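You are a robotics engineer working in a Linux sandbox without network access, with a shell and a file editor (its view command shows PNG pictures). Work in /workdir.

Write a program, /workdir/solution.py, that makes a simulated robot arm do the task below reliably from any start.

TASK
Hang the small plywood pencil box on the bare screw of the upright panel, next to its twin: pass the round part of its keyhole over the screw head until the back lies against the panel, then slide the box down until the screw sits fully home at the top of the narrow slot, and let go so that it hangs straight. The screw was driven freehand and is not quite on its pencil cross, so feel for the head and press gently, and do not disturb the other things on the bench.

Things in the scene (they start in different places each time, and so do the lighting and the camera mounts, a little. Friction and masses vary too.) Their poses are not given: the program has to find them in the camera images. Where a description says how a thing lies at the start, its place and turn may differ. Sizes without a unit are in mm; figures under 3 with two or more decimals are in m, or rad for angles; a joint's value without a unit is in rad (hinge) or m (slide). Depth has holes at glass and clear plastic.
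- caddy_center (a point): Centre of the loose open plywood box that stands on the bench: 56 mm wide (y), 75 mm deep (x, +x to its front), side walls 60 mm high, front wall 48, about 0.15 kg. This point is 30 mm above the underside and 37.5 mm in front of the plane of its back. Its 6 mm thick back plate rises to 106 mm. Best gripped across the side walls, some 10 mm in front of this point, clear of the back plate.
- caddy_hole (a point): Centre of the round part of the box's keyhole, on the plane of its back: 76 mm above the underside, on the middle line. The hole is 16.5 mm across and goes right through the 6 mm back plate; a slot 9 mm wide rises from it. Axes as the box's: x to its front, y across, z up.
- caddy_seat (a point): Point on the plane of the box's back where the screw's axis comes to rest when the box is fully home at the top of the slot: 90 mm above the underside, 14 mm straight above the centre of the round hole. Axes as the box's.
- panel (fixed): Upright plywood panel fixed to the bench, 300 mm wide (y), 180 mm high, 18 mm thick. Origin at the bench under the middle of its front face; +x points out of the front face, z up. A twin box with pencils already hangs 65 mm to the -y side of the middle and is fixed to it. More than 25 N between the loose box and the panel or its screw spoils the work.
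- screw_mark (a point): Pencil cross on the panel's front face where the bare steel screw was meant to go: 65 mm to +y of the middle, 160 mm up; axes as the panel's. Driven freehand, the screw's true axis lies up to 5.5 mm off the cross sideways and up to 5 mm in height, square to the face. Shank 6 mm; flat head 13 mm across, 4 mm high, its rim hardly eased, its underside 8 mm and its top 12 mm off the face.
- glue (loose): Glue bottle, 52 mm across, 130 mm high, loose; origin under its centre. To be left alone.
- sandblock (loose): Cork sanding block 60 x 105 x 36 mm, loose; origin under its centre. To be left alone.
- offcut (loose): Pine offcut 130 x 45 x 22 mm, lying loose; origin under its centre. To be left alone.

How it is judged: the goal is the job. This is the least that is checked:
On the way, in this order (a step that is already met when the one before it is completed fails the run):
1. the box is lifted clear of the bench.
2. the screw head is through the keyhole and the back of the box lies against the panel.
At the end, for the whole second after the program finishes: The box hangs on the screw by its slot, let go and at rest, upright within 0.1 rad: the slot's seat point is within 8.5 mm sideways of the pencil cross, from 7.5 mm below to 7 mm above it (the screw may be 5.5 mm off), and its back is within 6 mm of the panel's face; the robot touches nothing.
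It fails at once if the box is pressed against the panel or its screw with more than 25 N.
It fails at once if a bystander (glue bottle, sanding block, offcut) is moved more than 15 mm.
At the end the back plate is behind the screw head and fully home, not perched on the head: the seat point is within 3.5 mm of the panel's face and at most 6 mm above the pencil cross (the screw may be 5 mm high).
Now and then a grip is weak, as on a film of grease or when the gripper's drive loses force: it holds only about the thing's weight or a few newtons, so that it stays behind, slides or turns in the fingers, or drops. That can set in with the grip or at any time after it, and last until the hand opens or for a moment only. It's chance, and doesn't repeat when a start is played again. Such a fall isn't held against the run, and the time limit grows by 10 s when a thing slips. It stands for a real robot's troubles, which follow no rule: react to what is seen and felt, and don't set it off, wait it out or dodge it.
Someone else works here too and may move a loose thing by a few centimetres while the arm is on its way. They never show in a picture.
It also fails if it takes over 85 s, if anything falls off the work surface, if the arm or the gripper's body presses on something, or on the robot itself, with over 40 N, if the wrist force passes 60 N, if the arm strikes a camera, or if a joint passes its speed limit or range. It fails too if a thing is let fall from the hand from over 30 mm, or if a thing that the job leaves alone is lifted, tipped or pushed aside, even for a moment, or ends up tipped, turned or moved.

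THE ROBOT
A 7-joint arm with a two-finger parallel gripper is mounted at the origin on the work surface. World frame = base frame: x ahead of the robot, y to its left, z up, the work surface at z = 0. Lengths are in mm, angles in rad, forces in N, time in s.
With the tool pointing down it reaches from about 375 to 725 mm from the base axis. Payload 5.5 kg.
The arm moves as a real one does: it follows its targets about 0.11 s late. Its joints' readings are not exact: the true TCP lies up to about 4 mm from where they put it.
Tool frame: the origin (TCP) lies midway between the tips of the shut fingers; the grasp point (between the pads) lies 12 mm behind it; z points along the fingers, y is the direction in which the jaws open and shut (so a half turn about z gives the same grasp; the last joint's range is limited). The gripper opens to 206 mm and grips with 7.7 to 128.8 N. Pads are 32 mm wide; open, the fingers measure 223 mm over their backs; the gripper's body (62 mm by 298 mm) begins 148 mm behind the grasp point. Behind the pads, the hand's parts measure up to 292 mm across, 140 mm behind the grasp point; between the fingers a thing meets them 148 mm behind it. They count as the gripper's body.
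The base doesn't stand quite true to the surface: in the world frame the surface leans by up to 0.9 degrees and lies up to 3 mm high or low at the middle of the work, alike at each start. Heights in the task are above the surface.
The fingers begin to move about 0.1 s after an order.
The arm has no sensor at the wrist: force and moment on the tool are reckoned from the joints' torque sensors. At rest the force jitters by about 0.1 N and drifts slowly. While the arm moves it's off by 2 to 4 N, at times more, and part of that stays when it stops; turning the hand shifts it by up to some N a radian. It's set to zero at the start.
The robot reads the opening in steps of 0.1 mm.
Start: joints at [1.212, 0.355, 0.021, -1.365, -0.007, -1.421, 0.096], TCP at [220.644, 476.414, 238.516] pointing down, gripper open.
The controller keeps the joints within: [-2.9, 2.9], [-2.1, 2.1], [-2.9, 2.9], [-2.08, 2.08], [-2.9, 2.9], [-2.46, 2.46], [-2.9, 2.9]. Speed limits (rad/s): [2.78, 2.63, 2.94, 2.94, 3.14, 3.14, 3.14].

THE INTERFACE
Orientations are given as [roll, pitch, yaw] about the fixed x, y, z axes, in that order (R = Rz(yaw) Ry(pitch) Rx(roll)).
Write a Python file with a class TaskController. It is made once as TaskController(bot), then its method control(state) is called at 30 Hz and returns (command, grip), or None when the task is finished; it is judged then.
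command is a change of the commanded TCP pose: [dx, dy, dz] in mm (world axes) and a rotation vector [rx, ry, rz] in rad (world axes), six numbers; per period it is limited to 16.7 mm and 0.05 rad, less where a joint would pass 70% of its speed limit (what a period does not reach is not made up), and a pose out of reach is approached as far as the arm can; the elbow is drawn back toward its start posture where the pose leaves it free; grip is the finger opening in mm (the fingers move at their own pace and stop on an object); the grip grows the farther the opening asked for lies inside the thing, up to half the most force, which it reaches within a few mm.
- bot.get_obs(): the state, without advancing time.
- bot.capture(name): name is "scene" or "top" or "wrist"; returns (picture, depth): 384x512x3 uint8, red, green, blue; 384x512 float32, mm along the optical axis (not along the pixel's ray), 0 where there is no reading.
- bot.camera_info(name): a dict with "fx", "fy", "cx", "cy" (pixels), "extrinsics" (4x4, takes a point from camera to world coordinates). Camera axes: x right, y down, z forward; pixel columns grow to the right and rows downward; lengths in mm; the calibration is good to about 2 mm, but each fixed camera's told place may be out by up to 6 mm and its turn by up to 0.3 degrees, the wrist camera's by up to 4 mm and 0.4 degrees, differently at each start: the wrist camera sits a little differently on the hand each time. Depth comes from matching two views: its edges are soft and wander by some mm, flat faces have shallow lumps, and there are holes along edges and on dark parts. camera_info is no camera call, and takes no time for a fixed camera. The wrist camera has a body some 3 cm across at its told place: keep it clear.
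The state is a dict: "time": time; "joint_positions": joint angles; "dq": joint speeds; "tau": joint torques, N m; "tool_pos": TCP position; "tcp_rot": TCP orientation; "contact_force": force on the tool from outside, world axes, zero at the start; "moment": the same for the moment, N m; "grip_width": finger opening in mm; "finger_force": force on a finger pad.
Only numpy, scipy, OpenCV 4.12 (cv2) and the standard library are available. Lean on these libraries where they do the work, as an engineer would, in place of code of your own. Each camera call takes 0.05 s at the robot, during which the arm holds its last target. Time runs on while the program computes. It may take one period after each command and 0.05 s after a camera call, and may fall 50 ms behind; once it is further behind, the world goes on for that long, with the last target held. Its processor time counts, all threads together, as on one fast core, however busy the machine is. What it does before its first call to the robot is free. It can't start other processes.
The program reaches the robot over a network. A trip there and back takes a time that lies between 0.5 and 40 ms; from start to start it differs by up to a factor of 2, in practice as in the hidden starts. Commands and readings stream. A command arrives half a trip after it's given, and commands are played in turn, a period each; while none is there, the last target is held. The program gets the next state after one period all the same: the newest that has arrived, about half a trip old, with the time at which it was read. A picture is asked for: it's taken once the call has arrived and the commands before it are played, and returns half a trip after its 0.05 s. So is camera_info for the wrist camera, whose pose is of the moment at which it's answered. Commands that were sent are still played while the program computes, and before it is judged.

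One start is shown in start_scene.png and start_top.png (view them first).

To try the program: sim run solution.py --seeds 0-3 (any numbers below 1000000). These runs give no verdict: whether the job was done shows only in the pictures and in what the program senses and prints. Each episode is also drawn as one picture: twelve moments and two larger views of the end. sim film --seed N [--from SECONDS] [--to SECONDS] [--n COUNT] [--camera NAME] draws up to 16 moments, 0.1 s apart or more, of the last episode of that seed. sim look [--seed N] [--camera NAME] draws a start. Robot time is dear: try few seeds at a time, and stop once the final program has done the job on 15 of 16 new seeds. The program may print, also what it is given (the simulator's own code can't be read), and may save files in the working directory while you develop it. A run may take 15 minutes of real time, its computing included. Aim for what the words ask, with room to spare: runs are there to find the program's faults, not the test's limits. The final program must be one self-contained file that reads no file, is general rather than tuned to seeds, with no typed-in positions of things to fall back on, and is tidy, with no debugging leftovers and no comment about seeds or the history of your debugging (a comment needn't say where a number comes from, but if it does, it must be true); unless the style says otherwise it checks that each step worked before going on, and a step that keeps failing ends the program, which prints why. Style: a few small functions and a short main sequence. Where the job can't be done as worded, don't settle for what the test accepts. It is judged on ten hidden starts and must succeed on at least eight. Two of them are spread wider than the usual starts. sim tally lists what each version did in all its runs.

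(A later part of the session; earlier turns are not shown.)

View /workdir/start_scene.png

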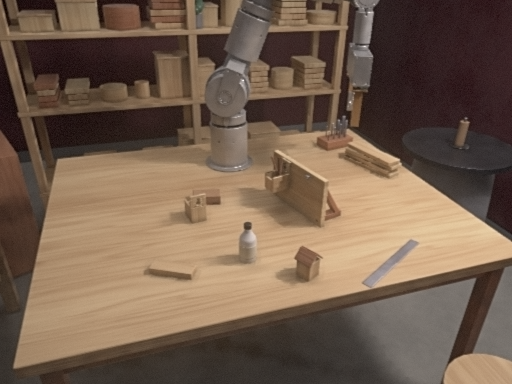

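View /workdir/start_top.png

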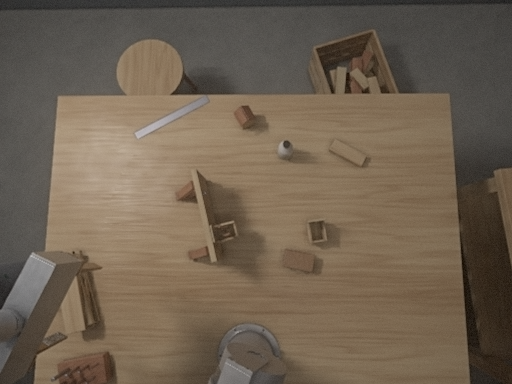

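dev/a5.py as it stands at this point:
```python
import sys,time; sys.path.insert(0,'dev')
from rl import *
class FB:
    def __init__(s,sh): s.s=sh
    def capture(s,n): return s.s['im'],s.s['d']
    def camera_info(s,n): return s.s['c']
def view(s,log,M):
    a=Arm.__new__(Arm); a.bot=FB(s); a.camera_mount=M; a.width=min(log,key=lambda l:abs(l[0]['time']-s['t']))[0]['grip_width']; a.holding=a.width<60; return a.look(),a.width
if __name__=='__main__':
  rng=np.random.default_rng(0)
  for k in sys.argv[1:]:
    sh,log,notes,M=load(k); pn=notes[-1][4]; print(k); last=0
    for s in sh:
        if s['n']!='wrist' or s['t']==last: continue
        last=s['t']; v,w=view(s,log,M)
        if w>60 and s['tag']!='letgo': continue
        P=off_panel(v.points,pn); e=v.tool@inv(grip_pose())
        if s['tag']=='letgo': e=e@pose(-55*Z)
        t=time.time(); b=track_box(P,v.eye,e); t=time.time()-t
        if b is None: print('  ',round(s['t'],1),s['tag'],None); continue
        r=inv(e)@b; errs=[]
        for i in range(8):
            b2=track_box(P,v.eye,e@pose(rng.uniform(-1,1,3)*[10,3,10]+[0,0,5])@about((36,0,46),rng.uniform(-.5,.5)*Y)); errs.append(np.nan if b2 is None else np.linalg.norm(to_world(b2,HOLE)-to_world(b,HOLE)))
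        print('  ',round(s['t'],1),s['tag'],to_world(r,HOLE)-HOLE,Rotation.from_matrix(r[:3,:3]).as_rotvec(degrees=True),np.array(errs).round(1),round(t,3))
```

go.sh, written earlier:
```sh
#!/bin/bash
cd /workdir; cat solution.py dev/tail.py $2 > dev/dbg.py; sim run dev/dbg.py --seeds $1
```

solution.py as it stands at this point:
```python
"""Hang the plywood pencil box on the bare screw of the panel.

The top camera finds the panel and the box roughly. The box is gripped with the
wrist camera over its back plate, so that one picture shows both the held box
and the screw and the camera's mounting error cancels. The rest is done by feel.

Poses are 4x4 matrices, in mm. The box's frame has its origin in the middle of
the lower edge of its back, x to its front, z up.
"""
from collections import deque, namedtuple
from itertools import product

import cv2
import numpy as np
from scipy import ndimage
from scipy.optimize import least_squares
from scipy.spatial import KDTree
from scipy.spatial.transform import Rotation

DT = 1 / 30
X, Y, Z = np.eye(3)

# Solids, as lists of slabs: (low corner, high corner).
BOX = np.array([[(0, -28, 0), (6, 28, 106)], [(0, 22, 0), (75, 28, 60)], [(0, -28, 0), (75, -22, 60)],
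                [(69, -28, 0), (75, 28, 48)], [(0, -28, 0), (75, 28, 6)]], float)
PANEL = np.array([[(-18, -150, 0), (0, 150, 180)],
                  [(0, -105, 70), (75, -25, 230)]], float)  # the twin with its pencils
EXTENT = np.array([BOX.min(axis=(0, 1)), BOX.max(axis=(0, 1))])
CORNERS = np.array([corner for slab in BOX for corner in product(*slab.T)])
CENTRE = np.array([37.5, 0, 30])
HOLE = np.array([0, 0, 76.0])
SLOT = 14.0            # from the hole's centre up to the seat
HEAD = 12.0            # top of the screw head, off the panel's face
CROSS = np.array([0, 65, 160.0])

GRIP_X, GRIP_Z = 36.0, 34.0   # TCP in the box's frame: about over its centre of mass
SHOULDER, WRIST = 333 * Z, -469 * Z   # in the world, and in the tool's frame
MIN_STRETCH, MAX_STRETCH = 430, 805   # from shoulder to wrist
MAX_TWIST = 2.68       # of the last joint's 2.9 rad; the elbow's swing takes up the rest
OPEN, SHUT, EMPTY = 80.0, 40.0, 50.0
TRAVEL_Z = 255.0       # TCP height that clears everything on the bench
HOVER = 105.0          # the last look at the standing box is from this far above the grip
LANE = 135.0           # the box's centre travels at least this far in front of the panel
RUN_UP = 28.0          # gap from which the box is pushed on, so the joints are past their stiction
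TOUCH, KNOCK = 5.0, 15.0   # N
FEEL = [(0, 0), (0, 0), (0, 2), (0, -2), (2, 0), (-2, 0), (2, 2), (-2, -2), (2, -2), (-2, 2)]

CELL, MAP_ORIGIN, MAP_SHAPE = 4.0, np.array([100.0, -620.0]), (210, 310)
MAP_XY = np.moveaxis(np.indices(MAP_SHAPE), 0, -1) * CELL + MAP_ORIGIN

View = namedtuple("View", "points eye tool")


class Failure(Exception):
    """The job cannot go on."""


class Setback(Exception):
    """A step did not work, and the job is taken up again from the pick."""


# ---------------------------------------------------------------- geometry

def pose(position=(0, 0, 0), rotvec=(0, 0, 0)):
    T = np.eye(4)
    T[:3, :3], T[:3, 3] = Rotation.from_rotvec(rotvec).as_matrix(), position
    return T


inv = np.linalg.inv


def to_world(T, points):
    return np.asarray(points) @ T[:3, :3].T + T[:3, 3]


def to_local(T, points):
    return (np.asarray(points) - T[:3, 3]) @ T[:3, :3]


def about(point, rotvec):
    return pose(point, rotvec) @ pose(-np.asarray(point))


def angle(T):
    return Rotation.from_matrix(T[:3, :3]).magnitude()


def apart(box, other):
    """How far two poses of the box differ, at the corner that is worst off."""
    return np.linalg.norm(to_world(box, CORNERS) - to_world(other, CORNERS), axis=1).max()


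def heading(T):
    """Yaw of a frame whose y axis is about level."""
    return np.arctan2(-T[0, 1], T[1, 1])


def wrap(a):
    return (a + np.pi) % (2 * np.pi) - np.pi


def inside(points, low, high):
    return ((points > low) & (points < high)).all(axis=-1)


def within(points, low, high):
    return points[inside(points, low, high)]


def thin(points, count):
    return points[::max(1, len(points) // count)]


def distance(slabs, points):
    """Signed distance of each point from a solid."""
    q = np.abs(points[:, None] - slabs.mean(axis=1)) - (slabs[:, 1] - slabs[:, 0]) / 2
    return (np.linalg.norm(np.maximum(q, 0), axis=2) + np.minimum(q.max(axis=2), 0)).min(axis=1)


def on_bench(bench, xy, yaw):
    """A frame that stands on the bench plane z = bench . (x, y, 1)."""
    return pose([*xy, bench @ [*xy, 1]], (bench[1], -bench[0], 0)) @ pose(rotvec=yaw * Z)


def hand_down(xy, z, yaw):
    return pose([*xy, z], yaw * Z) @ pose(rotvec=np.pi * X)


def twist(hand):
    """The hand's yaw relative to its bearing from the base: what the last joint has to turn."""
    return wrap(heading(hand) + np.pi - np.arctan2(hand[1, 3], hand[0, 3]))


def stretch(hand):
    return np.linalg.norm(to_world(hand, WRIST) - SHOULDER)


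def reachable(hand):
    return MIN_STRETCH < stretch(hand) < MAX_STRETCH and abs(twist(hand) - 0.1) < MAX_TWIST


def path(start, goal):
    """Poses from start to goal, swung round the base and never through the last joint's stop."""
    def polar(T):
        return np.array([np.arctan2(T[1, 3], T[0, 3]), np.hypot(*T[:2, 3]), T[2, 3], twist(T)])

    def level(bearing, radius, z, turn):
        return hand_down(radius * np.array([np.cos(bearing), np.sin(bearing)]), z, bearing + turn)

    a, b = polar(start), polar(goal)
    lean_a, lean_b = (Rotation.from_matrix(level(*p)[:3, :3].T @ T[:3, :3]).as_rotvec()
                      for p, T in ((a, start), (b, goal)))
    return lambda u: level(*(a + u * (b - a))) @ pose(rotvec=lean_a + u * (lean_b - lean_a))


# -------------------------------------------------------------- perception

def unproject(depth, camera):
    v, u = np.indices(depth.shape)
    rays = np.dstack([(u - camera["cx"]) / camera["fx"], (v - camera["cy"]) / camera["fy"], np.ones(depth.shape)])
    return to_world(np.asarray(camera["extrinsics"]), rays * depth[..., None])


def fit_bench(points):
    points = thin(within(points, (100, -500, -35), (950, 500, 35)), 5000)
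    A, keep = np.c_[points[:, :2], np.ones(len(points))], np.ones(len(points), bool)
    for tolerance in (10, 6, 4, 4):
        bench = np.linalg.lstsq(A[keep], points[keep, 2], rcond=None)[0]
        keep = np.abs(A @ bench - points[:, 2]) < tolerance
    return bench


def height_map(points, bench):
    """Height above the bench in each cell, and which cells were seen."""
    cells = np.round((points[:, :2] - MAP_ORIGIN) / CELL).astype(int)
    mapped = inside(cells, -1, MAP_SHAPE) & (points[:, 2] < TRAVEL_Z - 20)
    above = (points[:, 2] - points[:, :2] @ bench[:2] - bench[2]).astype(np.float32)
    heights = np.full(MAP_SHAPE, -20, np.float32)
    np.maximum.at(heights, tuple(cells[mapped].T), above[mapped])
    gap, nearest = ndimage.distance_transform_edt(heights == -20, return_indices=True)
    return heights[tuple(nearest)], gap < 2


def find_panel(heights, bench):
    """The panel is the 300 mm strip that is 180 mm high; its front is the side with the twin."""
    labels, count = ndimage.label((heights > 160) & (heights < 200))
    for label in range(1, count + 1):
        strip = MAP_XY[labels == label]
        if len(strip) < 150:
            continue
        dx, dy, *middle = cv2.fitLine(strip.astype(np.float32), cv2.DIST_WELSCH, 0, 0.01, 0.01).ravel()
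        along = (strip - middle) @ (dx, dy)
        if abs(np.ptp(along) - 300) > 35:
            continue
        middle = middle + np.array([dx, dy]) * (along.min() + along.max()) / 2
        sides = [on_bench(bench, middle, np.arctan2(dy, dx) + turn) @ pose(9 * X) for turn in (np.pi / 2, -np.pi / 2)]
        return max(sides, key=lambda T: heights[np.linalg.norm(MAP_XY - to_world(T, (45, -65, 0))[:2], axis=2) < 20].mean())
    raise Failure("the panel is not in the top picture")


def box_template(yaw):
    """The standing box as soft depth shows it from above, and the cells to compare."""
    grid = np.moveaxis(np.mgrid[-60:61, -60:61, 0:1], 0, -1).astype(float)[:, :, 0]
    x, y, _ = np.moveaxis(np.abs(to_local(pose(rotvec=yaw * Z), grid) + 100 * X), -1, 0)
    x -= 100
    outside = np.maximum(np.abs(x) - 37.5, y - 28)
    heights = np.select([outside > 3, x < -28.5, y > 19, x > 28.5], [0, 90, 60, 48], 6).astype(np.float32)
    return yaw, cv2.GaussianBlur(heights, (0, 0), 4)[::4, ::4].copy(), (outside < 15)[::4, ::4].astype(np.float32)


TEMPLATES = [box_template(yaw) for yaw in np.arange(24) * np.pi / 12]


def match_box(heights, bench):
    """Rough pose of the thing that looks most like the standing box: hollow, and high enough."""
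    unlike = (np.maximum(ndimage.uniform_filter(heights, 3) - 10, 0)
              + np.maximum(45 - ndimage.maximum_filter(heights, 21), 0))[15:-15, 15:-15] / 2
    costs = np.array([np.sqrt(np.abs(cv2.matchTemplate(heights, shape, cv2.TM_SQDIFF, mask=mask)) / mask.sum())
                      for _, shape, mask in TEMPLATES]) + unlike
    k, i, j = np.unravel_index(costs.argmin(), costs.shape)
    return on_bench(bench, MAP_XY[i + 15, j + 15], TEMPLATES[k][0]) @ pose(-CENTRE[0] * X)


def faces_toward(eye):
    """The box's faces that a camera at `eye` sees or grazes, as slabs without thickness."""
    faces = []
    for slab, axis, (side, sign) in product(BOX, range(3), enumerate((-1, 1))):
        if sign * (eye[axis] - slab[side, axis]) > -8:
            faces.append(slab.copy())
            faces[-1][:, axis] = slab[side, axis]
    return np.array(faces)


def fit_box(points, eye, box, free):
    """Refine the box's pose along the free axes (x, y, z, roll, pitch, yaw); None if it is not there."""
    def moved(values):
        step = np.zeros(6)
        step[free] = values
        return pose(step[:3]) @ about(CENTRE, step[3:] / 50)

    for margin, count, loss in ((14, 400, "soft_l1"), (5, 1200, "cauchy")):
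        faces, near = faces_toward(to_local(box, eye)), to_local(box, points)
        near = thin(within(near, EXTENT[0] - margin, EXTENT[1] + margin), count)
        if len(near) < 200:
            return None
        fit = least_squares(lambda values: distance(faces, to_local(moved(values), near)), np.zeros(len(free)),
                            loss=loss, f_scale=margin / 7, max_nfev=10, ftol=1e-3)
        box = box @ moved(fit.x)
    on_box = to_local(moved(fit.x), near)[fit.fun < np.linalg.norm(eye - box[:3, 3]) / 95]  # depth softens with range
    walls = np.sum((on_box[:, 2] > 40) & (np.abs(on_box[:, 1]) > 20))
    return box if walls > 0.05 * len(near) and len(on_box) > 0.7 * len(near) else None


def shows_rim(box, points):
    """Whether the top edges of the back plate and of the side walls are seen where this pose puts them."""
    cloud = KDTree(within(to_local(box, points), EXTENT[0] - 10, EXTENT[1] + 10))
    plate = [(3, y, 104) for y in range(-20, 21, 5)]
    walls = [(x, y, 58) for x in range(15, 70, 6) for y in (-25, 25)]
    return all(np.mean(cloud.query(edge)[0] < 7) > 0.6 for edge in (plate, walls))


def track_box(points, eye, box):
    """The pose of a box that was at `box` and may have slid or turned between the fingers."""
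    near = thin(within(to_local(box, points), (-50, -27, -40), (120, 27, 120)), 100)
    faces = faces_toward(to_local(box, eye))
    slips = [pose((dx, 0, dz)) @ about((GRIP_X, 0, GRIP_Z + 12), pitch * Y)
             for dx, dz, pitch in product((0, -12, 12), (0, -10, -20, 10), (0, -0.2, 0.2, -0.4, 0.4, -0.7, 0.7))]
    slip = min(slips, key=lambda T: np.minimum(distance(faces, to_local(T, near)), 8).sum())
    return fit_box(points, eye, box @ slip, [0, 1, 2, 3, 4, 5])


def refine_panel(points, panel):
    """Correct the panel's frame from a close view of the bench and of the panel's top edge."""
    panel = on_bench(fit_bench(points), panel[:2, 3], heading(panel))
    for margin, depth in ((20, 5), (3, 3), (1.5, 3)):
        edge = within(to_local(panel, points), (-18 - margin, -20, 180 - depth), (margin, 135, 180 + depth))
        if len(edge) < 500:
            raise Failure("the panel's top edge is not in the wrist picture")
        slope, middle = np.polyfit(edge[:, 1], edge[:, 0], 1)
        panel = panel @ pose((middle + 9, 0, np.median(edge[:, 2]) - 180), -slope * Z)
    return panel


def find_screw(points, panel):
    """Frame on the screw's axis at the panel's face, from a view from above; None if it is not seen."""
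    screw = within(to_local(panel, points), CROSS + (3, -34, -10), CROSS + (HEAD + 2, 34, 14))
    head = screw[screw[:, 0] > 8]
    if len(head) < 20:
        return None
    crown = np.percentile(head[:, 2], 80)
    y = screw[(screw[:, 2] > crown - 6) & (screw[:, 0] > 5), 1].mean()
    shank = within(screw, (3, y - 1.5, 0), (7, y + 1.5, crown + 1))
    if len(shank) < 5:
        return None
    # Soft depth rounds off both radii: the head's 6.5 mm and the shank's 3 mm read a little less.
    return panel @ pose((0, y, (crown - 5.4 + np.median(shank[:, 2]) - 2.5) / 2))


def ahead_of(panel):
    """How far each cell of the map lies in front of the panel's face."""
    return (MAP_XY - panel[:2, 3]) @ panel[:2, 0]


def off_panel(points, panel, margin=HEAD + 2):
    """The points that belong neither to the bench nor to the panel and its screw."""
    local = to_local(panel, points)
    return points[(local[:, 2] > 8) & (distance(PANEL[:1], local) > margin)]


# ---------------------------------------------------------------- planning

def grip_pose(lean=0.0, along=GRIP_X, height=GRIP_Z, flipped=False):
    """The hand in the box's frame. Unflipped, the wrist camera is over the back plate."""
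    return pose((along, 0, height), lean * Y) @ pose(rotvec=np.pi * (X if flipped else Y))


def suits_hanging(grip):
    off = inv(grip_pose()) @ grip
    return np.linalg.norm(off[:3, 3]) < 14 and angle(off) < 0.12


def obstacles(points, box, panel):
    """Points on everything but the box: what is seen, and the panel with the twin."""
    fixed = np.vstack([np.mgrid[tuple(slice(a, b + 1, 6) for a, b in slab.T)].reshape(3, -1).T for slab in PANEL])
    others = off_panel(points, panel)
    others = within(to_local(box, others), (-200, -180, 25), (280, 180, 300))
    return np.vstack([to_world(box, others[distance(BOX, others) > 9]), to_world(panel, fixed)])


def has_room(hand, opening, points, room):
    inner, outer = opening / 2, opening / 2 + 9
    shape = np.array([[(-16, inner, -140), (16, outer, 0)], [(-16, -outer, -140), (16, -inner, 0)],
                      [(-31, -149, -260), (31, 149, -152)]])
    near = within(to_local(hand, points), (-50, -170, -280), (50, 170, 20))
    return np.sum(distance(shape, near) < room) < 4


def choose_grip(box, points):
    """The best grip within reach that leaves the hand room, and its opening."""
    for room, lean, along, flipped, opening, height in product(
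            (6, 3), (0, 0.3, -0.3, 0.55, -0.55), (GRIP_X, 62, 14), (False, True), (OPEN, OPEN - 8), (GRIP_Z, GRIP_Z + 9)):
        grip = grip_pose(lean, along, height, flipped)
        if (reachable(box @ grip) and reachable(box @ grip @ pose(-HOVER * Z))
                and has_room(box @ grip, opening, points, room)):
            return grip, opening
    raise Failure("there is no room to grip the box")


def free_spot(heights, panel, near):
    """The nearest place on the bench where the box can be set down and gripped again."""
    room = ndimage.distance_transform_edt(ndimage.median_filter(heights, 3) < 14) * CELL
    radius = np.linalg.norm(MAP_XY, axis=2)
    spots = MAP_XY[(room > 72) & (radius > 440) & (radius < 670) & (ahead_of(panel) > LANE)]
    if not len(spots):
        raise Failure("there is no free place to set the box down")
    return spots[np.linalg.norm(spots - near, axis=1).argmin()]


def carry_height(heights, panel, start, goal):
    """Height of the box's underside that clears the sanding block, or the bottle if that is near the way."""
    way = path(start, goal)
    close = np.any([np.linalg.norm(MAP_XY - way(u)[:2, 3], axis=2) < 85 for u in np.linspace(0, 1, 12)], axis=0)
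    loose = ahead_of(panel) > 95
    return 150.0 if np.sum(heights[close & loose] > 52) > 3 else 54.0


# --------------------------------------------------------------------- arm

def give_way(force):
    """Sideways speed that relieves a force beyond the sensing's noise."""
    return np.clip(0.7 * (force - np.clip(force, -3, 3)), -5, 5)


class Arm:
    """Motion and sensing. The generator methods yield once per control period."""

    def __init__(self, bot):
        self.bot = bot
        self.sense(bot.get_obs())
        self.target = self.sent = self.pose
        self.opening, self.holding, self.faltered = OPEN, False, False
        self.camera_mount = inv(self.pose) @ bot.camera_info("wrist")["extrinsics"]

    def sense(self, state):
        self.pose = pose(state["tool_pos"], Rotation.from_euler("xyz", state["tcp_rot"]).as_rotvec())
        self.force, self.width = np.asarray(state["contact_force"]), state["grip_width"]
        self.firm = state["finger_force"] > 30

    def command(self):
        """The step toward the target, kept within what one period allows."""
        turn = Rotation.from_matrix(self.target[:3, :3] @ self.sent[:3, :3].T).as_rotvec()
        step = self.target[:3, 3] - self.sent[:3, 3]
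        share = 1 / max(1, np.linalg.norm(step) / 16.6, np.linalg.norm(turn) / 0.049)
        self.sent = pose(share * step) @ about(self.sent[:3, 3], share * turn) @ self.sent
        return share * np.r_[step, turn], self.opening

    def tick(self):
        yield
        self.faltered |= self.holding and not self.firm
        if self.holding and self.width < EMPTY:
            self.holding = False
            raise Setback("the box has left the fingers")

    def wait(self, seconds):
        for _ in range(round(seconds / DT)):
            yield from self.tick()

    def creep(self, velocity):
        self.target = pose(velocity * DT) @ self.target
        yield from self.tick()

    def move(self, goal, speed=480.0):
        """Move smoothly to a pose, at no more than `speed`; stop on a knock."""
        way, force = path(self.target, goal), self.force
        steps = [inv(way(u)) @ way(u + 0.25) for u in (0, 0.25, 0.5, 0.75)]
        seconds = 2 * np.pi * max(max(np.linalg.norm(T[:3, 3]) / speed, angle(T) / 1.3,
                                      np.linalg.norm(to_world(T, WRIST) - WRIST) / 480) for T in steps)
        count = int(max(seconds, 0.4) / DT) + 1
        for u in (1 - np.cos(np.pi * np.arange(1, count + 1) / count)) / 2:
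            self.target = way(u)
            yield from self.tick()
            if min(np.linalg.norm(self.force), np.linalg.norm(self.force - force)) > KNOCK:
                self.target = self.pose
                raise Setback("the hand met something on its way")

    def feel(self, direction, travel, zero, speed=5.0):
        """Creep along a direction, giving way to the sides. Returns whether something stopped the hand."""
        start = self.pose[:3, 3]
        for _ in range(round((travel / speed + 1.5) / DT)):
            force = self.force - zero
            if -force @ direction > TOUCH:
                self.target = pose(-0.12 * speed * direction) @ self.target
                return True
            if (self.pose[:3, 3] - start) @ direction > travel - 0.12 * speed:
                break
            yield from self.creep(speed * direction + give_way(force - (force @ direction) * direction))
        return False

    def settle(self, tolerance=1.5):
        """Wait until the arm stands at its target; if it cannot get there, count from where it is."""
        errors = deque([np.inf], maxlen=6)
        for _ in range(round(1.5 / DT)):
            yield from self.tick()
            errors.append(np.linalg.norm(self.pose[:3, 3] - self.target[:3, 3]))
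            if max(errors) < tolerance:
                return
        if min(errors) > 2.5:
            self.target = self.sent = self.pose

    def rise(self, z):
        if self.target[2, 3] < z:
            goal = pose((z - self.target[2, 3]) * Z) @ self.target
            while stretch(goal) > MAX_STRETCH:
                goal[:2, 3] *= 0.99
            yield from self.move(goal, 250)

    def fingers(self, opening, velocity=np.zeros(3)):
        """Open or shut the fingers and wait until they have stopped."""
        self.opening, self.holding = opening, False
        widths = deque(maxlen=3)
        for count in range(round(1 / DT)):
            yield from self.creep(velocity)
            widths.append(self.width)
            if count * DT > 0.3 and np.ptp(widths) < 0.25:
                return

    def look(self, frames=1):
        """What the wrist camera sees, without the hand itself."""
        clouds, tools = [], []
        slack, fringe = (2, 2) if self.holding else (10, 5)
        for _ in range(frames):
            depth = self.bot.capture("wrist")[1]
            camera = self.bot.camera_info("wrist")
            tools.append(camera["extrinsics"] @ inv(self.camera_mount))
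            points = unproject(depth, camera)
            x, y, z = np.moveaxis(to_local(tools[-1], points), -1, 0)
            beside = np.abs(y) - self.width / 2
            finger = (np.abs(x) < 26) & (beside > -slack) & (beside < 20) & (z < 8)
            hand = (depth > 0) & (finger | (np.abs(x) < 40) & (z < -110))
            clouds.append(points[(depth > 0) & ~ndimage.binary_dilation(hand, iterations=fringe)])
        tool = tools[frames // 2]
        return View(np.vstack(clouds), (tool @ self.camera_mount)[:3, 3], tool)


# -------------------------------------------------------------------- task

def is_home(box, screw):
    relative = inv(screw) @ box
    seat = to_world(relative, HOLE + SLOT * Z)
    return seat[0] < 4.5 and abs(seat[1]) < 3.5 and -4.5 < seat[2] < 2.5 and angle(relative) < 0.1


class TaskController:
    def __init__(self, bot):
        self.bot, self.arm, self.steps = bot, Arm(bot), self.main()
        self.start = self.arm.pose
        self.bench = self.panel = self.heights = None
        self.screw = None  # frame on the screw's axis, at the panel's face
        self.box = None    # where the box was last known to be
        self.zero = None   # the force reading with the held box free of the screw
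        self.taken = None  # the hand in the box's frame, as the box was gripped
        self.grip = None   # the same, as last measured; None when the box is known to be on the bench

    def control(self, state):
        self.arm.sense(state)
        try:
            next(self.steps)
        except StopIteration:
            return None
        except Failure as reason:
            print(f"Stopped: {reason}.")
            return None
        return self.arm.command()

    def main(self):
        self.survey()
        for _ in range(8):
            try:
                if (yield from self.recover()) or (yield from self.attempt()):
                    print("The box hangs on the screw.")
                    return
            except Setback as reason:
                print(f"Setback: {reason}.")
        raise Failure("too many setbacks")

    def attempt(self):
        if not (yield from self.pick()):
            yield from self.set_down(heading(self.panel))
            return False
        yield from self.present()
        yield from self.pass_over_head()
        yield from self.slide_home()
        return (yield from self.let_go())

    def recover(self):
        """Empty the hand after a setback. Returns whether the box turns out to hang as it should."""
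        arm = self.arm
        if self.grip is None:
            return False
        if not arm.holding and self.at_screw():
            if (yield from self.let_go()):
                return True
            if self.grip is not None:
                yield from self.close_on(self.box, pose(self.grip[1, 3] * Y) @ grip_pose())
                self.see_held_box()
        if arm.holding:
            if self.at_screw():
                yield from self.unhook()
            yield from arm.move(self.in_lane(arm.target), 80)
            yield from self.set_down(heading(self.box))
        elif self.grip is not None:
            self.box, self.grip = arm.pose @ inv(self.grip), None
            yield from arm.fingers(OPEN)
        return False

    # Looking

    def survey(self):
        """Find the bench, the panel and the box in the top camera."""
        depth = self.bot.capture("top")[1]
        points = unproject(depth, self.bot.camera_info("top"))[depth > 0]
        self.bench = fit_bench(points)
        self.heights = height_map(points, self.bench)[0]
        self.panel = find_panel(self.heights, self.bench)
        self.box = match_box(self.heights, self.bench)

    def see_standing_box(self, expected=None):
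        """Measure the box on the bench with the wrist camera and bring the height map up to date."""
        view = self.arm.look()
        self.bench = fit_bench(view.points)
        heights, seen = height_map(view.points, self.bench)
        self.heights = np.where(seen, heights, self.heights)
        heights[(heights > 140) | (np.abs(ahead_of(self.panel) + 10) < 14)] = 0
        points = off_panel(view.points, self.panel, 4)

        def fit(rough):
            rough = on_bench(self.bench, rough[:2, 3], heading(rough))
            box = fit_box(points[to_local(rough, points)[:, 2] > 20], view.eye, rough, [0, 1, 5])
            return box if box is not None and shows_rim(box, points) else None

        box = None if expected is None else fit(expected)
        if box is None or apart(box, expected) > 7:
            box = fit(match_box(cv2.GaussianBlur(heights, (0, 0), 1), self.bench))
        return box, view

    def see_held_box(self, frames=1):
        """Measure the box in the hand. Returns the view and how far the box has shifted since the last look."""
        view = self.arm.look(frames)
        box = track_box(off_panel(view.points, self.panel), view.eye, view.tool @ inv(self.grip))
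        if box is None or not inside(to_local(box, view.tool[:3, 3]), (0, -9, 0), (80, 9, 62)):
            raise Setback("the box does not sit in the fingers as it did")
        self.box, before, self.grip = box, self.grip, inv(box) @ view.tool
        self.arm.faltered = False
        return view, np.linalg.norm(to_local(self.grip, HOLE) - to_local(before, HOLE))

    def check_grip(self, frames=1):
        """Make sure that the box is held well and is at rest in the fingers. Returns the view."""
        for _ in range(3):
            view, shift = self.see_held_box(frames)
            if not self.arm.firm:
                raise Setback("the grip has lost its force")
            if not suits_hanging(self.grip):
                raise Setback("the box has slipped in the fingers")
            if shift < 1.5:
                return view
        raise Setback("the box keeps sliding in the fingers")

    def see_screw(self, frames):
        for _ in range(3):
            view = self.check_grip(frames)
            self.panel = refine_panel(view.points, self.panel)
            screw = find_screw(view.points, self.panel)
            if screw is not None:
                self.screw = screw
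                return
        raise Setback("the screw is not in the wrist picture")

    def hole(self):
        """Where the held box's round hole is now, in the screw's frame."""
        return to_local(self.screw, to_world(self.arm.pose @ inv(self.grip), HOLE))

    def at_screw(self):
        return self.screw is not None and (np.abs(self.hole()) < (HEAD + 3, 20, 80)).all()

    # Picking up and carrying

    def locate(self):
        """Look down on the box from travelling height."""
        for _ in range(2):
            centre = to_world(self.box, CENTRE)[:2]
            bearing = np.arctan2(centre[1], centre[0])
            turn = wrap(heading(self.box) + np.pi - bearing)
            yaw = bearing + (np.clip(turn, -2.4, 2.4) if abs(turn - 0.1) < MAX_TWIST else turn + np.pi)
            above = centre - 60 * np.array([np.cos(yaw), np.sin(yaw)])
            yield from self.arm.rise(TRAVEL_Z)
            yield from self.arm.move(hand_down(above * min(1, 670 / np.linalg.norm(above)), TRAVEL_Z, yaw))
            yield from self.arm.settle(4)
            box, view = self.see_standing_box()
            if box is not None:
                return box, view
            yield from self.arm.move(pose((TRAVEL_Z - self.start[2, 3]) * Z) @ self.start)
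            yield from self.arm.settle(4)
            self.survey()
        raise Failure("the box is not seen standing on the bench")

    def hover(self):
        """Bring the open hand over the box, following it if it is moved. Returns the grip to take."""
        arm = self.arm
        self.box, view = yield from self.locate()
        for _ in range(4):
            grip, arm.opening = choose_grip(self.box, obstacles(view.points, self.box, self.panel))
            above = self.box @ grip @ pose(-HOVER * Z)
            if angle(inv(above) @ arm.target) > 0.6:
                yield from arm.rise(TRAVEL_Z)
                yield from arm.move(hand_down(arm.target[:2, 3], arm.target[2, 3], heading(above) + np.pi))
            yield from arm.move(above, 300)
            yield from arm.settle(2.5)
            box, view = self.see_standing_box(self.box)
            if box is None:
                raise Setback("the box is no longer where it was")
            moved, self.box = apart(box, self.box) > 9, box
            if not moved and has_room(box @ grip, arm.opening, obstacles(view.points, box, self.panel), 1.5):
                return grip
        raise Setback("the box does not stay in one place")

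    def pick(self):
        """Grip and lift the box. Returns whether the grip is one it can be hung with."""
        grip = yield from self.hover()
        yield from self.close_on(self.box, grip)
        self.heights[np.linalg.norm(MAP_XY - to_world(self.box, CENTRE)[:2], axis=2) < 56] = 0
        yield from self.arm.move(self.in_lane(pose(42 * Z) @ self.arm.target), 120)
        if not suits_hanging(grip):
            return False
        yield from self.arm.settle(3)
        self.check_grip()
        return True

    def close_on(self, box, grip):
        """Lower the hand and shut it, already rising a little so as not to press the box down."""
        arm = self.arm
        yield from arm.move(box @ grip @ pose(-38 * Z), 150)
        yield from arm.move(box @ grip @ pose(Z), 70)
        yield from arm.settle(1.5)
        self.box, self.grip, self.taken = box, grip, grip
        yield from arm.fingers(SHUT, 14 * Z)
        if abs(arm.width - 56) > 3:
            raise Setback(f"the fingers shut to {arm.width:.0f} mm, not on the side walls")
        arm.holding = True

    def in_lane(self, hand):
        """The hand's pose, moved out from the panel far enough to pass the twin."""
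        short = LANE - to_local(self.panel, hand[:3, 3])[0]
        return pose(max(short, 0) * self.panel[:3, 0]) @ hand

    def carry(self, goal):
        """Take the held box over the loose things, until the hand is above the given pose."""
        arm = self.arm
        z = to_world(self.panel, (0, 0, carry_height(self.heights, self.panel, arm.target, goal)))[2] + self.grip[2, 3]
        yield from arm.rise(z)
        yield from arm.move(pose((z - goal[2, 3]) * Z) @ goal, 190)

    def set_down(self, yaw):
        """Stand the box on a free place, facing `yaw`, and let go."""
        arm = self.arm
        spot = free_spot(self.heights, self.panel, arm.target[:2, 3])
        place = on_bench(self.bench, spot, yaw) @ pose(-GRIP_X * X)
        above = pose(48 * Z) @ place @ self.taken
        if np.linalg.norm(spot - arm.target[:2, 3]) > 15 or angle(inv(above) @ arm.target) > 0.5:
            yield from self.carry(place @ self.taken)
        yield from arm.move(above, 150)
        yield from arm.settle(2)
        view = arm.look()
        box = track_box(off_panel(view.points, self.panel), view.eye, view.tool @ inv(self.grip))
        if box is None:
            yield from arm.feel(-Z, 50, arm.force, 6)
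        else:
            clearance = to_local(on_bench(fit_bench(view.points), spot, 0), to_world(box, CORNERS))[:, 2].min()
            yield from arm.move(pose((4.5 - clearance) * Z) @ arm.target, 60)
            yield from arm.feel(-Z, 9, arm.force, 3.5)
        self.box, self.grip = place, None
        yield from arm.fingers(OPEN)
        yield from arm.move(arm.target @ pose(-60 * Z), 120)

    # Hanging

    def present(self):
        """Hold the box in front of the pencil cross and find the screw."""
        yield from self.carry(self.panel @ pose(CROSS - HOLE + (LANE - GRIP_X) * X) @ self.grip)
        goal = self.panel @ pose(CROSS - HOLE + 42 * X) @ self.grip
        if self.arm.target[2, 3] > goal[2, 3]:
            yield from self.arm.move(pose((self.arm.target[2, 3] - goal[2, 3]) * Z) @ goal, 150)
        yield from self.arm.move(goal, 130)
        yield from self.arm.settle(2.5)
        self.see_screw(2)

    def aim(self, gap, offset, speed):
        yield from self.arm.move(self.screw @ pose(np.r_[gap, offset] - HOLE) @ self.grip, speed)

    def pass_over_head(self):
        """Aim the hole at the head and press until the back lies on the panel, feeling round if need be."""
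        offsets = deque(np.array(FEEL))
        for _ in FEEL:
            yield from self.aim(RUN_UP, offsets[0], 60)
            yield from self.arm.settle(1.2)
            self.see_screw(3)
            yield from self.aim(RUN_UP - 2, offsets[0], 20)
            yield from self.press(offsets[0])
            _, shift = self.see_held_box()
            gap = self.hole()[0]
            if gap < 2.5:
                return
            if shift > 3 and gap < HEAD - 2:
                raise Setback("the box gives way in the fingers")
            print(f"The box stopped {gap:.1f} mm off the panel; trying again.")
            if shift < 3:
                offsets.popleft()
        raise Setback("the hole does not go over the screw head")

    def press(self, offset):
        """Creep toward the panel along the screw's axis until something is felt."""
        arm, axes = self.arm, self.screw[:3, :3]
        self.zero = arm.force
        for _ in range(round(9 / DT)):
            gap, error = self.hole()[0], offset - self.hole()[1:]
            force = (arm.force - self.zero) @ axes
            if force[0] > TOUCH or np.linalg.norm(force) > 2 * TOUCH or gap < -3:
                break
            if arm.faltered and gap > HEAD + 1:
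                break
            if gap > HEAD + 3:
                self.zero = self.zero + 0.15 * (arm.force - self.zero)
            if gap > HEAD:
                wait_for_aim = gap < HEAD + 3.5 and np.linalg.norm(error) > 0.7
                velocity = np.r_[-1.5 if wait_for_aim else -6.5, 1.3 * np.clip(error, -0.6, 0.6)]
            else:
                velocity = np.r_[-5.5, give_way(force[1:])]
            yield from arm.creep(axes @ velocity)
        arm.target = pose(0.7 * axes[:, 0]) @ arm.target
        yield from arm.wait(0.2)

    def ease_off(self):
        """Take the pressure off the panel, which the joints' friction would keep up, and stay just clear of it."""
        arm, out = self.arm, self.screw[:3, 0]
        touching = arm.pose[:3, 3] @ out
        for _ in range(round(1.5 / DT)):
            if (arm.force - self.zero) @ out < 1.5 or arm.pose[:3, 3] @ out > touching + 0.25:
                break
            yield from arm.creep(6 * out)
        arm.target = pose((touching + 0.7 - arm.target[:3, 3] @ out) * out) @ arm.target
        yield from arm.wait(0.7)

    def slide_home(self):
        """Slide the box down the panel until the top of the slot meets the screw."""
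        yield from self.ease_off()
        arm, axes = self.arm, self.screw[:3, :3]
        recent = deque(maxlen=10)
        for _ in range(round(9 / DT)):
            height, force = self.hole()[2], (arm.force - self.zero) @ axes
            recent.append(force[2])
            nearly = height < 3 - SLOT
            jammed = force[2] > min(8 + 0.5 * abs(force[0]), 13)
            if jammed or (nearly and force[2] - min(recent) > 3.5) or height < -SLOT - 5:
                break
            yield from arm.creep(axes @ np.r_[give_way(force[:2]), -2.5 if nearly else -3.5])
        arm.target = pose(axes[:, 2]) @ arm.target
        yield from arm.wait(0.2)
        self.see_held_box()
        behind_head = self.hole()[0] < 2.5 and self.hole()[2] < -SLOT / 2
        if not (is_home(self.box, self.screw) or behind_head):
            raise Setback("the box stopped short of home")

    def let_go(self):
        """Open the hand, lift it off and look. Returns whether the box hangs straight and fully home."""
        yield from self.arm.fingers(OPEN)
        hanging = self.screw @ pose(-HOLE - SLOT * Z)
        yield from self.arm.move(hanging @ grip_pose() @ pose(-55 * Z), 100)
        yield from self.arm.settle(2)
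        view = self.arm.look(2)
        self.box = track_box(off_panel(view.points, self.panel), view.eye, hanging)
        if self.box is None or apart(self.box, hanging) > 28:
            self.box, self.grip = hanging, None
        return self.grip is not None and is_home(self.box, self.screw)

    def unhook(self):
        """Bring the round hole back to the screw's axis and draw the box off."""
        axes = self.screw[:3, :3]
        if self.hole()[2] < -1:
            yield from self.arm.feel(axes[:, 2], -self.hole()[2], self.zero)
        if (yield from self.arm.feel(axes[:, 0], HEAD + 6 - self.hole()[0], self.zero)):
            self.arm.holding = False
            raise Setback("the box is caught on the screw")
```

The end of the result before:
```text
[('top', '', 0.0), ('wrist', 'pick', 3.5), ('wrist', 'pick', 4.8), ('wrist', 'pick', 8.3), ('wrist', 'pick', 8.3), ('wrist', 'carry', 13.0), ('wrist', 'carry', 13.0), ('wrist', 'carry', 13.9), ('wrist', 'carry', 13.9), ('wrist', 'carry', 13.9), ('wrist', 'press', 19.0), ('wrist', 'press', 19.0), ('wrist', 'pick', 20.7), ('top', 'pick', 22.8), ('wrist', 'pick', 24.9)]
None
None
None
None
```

```bash
cd /workdir; python3 -c "
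import sys; sys.path.insert(0,'dev')
from a5 import *
sh,log,notes,M=load(83916); print(len(notes))
s=sh[0]; P=unproject(s['d'],s['c'])[s['d']>0]; b=fit_bench(P); pn=find_panel(height_map(P,b)[0],b); pn=refine_panel(view(sh[9],log,M)[0].points,pn); ims=[]
for s in [s for s in sh if s['t']>20 and s['n']=='wrist']:
    v,w=view(s,log,M); b=fit_bench(v.points); H,seen=height_map(v.points,b); H0=H.copy(); H[(H > 140) | (np.abs(ahead_of(pn) + 10) < 14)] = 0
    r=match_box(cv2.GaussianBlur(H,(0,0),1),b); P=off_panel(v.points,pn,4); B=fit_box(P[to_local(r,P)[:,2]>20],v.eye,r,[0,1,5]); print(to_local(pn,r[:3,3]),heading(r)-heading(pn),to_local(pn,v.eye),None if B is None else (to_local(pn,B[:3,3]),heading(B)-heading(pn),shows_rim(B,P)))
    ims+=[cv2.resize(col(x,-10,200)[30:120,170:240],None,fx=6,fy=6,interpolation=0) for x in (H0,H)]
    B=pn@pose((12,67,0)); B1=fit_box(P[to_local(B,P)[:,2]>20],v.eye,B,[0,1,5]); print('  from truth',None if B1 is None else (to_local(pn,B1[:3,3]),shows_rim(B1,P))); B=B if B1 is None else B1
    ob=obstacles(v.points,B,pn)
    for lean in (0,.15,.3,.55):
      for al in (36,62):
        h=B@grip_pose(lean,al); print('   ',lean,al,round(stretch(h)),[r for r in range(-8,20) if has_room(h,80,ob,r)][-1:])
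cv2.imwrite('m.png',np.hstack(ims))
"
```

View /workdir/m.png

```text
1
[75.23 64.36 -0.07] 3.095064434778697 [ 34.85  58.1  516.52] (array([76.22, 66.34, -0.07]), np.float64(3.1496341943736397), False)
  from truth (array([ 0.76, 66.19,  0.  ]), True)
    0 36 486 []
    0 62 471 []
    0.15 36 445 []
    0.15 62 433 []
    0.3 36 409 []
    0.3 62 400 [5]
    0.55 36 366 [17]
    0.55 62 364 [19]
[76.94 56.55 -0.54] 3.09500815419916 [ 45.41  54.44 515.2 ] (array([77.2 , 56.88, -0.54]), np.float64(3.1613674680014685), False)
  from truth (array([ 0.91, 56.11, -0.  ]), True)
    0 36 479 []
    0 62 464 []
    0.15 36 438 []
    0.15 62 426 []
    0.3 36 402 []
    0.3 62 394 [7]
    0.55 36 360 [18]
    0.55 62 358 [19]
```

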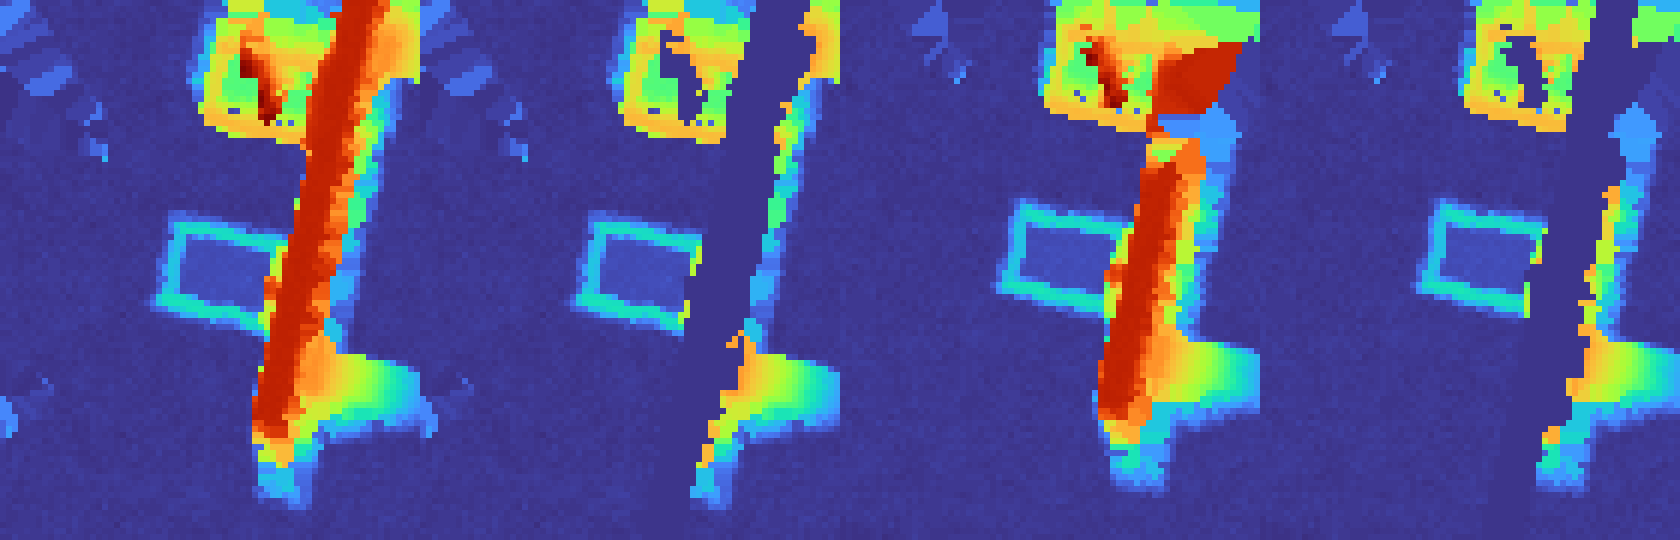

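```bash
cd /workdir; python3 - <<'E'
s=open('solution.py').read()
def rep(a,b):
    global s
    assert s.count(a)==1,(a,s.count(a)); s=s.replace(a,b)
rep('''        def fit(rough):
            rough = on_bench(self.bench, rough[:2, 3], heading(rough))
            box = fit_box(points[to_local(rough, points)[:, 2] > 20], view.eye, rough, [0, 1, 5])
            return box if box is not None and shows_rim(box, points) else None
''','''        def fit(guess):
            guess = on_bench(self.bench, guess[:2, 3], heading(guess))
            for rough in (guess, guess @ about(CENTRE, np.pi * Z)):
                box = fit_box(points[to_local(rough, points)[:, 2] > 20], view.eye, rough, [0, 1, 5])
                if box is not None and shows_rim(box, points):
                    return box
            return None
''')
rep('''    grid = np.moveaxis(np.mgrid[-60:61, -60:61, 0:1], 0, -1).astype(float)[:, :, 0]
    x, y, _ = np.moveaxis(np.abs(to_local(pose(rotvec=yaw * Z), grid) + 100 * X), -1, 0)
    x -= 100
''','''    u, v = np.mgrid[-60:61, -60:61]
    x, y = u * np.cos(yaw) + v * np.sin(yaw), np.abs(v * np.cos(yaw) - u * np.sin(yaw))
''')
rep('''def reachable(hand):
    return MIN_STRETCH < stretch(hand) < MAX_STRETCH and abs(twist(hand) - 0.1) < MAX_TWIST''','''def reachable(hand, spare=0.0):
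    return MIN_STRETCH < stretch(hand) < MAX_STRETCH and abs(twist(hand) - MID_TWIST) < MAX_TWIST - spare''')
rep("abs(turn - 0.1)","abs(turn - MID_TWIST)")
a=s.index("GRIP_X, GRIP_Z = "); b=s.index("FEEL = ")
s=s[:a]+'''# The arm.
SHOULDER, WRIST = 333 * Z, -469 * Z   # in the world, and in the tool's frame
MIN_STRETCH, MAX_STRETCH = 430, 805   # from shoulder to wrist
MID_TWIST, MAX_TWIST = 0.1, 2.68      # the last joint's range, less a margin for the elbow's swing

# The job.
GRIP_X, GRIP_Z = 36.0, 34.0           # TCP in the box's frame: about over its centre of mass
OPEN, SHUT, EMPTY = 80.0, 40.0, 50.0  # finger openings; below EMPTY nothing is held
TOUCH, KNOCK = 5.0, 15.0              # forces
TRAVEL_Z = 255.0       # TCP height that clears everything on the bench
HOVER = 105.0          # the last look at the standing box is from this far above the grip
LANE = 135.0           # the box's centre travels at least this far in front of the panel
RUN_UP = 28.0          # gap from which the box is pushed on, so the joints are past their stiction
# Sideways and upward offsets from the screw as seen, tried in turn while the hole misses the head.
'''+s[b:]
rep("EXTENT = np.array","PANEL_POINTS = np.vstack([np.mgrid[tuple(slice(a, b + 1, 6) for a, b in slab.T)].reshape(3, -1).T for slab in PANEL])\nEXTENT = np.array")
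rep("    fixed = np.vstack([np.mgrid[tuple(slice(a, b + 1, 6) for a, b in slab.T)].reshape(3, -1).T for slab in PANEL])\n","")
rep("to_world(panel, fixed)","to_world(panel, PANEL_POINTS)")
rep('''    others = off_panel(points, panel)
    others = within(to_local(box, others),''','''    others = within(to_local(box, off_panel(points, panel)),''')
a=s.index("def free_spot"); b=s.index("def carry_height")
s=s[:a]+'''def choose_place(heights, bench, panel, hand, grip):
    """The nearest free place where the box can be set down with this grip and then gripped for hanging."""
    room = ndimage.distance_transform_edt(ndimage.median_filter(heights, 3) < 14) * CELL
    free = (room > 72) & (np.abs(np.linalg.norm(MAP_XY, axis=2) - 555) < 115) & (ahead_of(panel) > LANE)
    spots = MAP_XY[::3, ::3][free[::3, ::3]]
    spots = spots[np.linalg.norm(spots - hand[:2, 3], axis=1).argsort()]
    fixed = to_world(panel, PANEL_POINTS)
    for spot, yaw in product(spots, (heading(hand @ inv(grip)), heading(panel))):
        place = on_bench(bench, spot, yaw) @ pose(-GRIP_X * X)
        if all(reachable(place @ g, 0.25) and has_room(place @ g, OPEN, fixed, 15) for g in (grip, grip_pose())):
            return place
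    raise Failure("there is no free place to set the box down")


'''+s[b:]
rep('''    def set_down(self, yaw):
        """Stand the box on a free place, facing `yaw`, and let go."""
        arm = self.arm
        spot = free_spot(self.heights, self.panel, arm.target[:2, 3])
        place = on_bench(self.bench, spot, yaw) @ pose(-GRIP_X * X)
        above = pose(48 * Z) @ place @ self.taken
        if np.linalg.norm(spot - arm.target[:2, 3]) > 15 or''','''    def set_down(self):
        """Stand the box on a free place and let go. The arm is stiff downward, so the last mm are slow."""
        arm = self.arm
        place = choose_place(self.heights, self.bench, self.panel, arm.target, self.taken)
        above = pose(48 * Z) @ place @ self.taken
        if np.linalg.norm(above[:2, 3] - arm.target[:2, 3]) > 15 or''')
rep("            clearance = to_local(on_bench(fit_bench(view.points), spot, 0), to_world(box, CORNERS))[:, 2].min()\n",
"            ground = on_bench(fit_bench(view.points), place[:2, 3], 0)\n            clearance = to_local(ground, to_world(box, CORNERS))[:, 2].min()\n")
rep("self.set_down(heading(self.panel))","self.set_down()"); rep("self.set_down(heading(self.box))","self.set_down()")
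rep("        self.zero = None   # the force reading with the held box free of the screw\n","")
rep("        self.screw = None ","        self.zero = self.arm.force  # the force reading with the held box free of the screw\n        self.screw = None ")
rep('''        return max(sides, key=lambda T: heights[np.linalg.norm(MAP_XY - to_world(T, (45, -65, 0))[:2], axis=2) < 20].mean())''','''        return max(sides, key=lambda side: heights[cells_near(to_world(side, (45, -65, 0)), 20)].mean())''')
rep("def height_map(",'''def cells_near(point, radius):
    return np.linalg.norm(MAP_XY - point[:2], axis=2) < radius


def height_map(''')
rep("np.linalg.norm(MAP_XY - way(u)[:2, 3], axis=2) < 85","cells_near(way(u)[:, 3], 85)")
rep("np.linalg.norm(MAP_XY - to_world(self.box, CENTRE)[:2], axis=2) < 56","cells_near(to_world(self.box, CENTRE), 56)")
rep('''    for room, lean, along, flipped, opening, height in product(
            (6, 3), (0, 0.3, -0.3, 0.55, -0.55), (GRIP_X, 62, 14), (False, True), (OPEN, OPEN - 8), (GRIP_Z, GRIP_Z + 9)):
''','''    options = product((6, 3), (0, 0.3, -0.3, 0.55, -0.55), (GRIP_X, 62, 14), (False, True),
                      (OPEN, OPEN - 8), (GRIP_Z, GRIP_Z + 9))
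    for room, lean, along, flipped, opening, height in options:
''')
rep('''        z = to_world(self.panel, (0, 0, carry_height(self.heights, self.panel, arm.target, goal)))[2] + self.grip[2, 3]
''','''        z = self.panel[2, 3] + carry_height(self.heights, self.panel, arm.target, goal) + self.grip[2, 3]
''')
rep("    def attempt(self):\n",'    def attempt(self):\n        """One go at the job, from an empty hand. Returns whether the box hangs as it should."""\n')
rep('''"""A step did not work, and the job is taken up again from the pick."""''','''"""A step did not work; the hand is emptied and the job is taken up again."""''')
open('solution.py','w').write(s)
E
awk 'length>120{print FILENAME": "FNR": "length}' solution.py; wc -l solution.py
cat > dev/d1.py <<'E'
E
cat dev/drop.py > dev/d1.py; echo "EV={13757:('press',2.3,14,57),0:('x',0,0,0)}" >> dev/d1.py; dev/go.sh 10,18 dev/d1.py | grep -v -e key
```

```text
847 solution.py
seed 10: ran (65.38 s, 3.82 s of it while the program computed)
  peaks (forces smoothed over 0.04 s; joint_speed as a share of its limit): {'wrist_N': 10.06, 'joint_speed': 0.45}
  printed:
    [0.0] event ('press', 2.3, 14, 57)
    [8.4] picked True [ 465.64 -129.54   44.96] -0.91 grip [35.36  1.3  33.39] ff 64
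    [16.7] EMULATED SLIP [615.25  -1.35 108.56]
    [16.8]   ff 0.1 press [615.38  -0.59 108.54]
    [17.3] Setback: the box has left the fingers.
    [22.5] Setback: the box is no longer where it was.
    [30.8] picked False [621.15  46.9   -5.13] -1.73 grip [36.  0. 34.] ff 64
    [35.5] set down [609.55 -56.43  -5.64]
    [42.4] picked True [606.91 -58.94  44.38] -1.75 grip [36.82  1.5  33.44] ff 64
    [46.5]   ff 15.0 press [614.01 -17.95 109.75]
    [46.6]   ff 64.4 press [614.31 -17.15 109.79]
    [46.7] press: screw [ 57.11 156.52] entry None end [25.76  1.2   1.37]
    [46.7]   shift 9.2 press [36.92  1.36 39.38] 0.07
    [46.7] The box stopped 23.0 mm off the panel; trying again.
    [55.0] press: screw [ 56.72 156.85] entry [12.22 -0.25 -0.66] end [-0.25  0.15  0.64]
    [62.0]   home? [ 0.15  0.12 -1.61] 0.006
    [62.0] slid: felt [ -0.07  -0.3  -15.72] F [-0.19 -0.45  6.72]
    [63.7]   home? [ 0.94 -0.82 -1.64] 0.014
    [63.7] The box hangs on the screw.
seed 18: ran (47.47 s, 1.91 s of it while the program computed)
  peaks (forces smoothed over 0.04 s; joint_speed as a share of its limit): {'wrist_N': 8.57, 'joint_speed': 0.41}; upsets: ['caddy was moved 35 mm at 4.2 s']
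  printed:
    [0.0] event ('x', 0, 0, 0)
    [9.1] picked False [ 496.14 -168.85    2.46] -0.44 grip [36.  0. 34.] ff 64
    [17.1] set down [ 551.05 -164.7     1.79]
    [26.8] picked True [ 553.29 -173.79   48.82] -1.75 grip [34.94 -1.91 34.39] ff 64
    [38.0] press: screw [ 70.7 160.7] entry [12.3   0.02  0.03] end [-0.09 -0.14 -0.06]
    [44.2]   home? [ 0.21 -0.12 -0.72] 0.01
    [44.2] slid: felt [  0.14   0.04 -15.15] F [-0.79  0.82  3.36]
    [45.9]   home? [2.37 0.87 0.04] 0.037
    [45.9] The box hangs on the screw.
seed 10 drawn, picture: /workdir/pics/film_66_10.png
seed 18 drawn, picture: /workdir/pics/film_66_18.png
2 run
```

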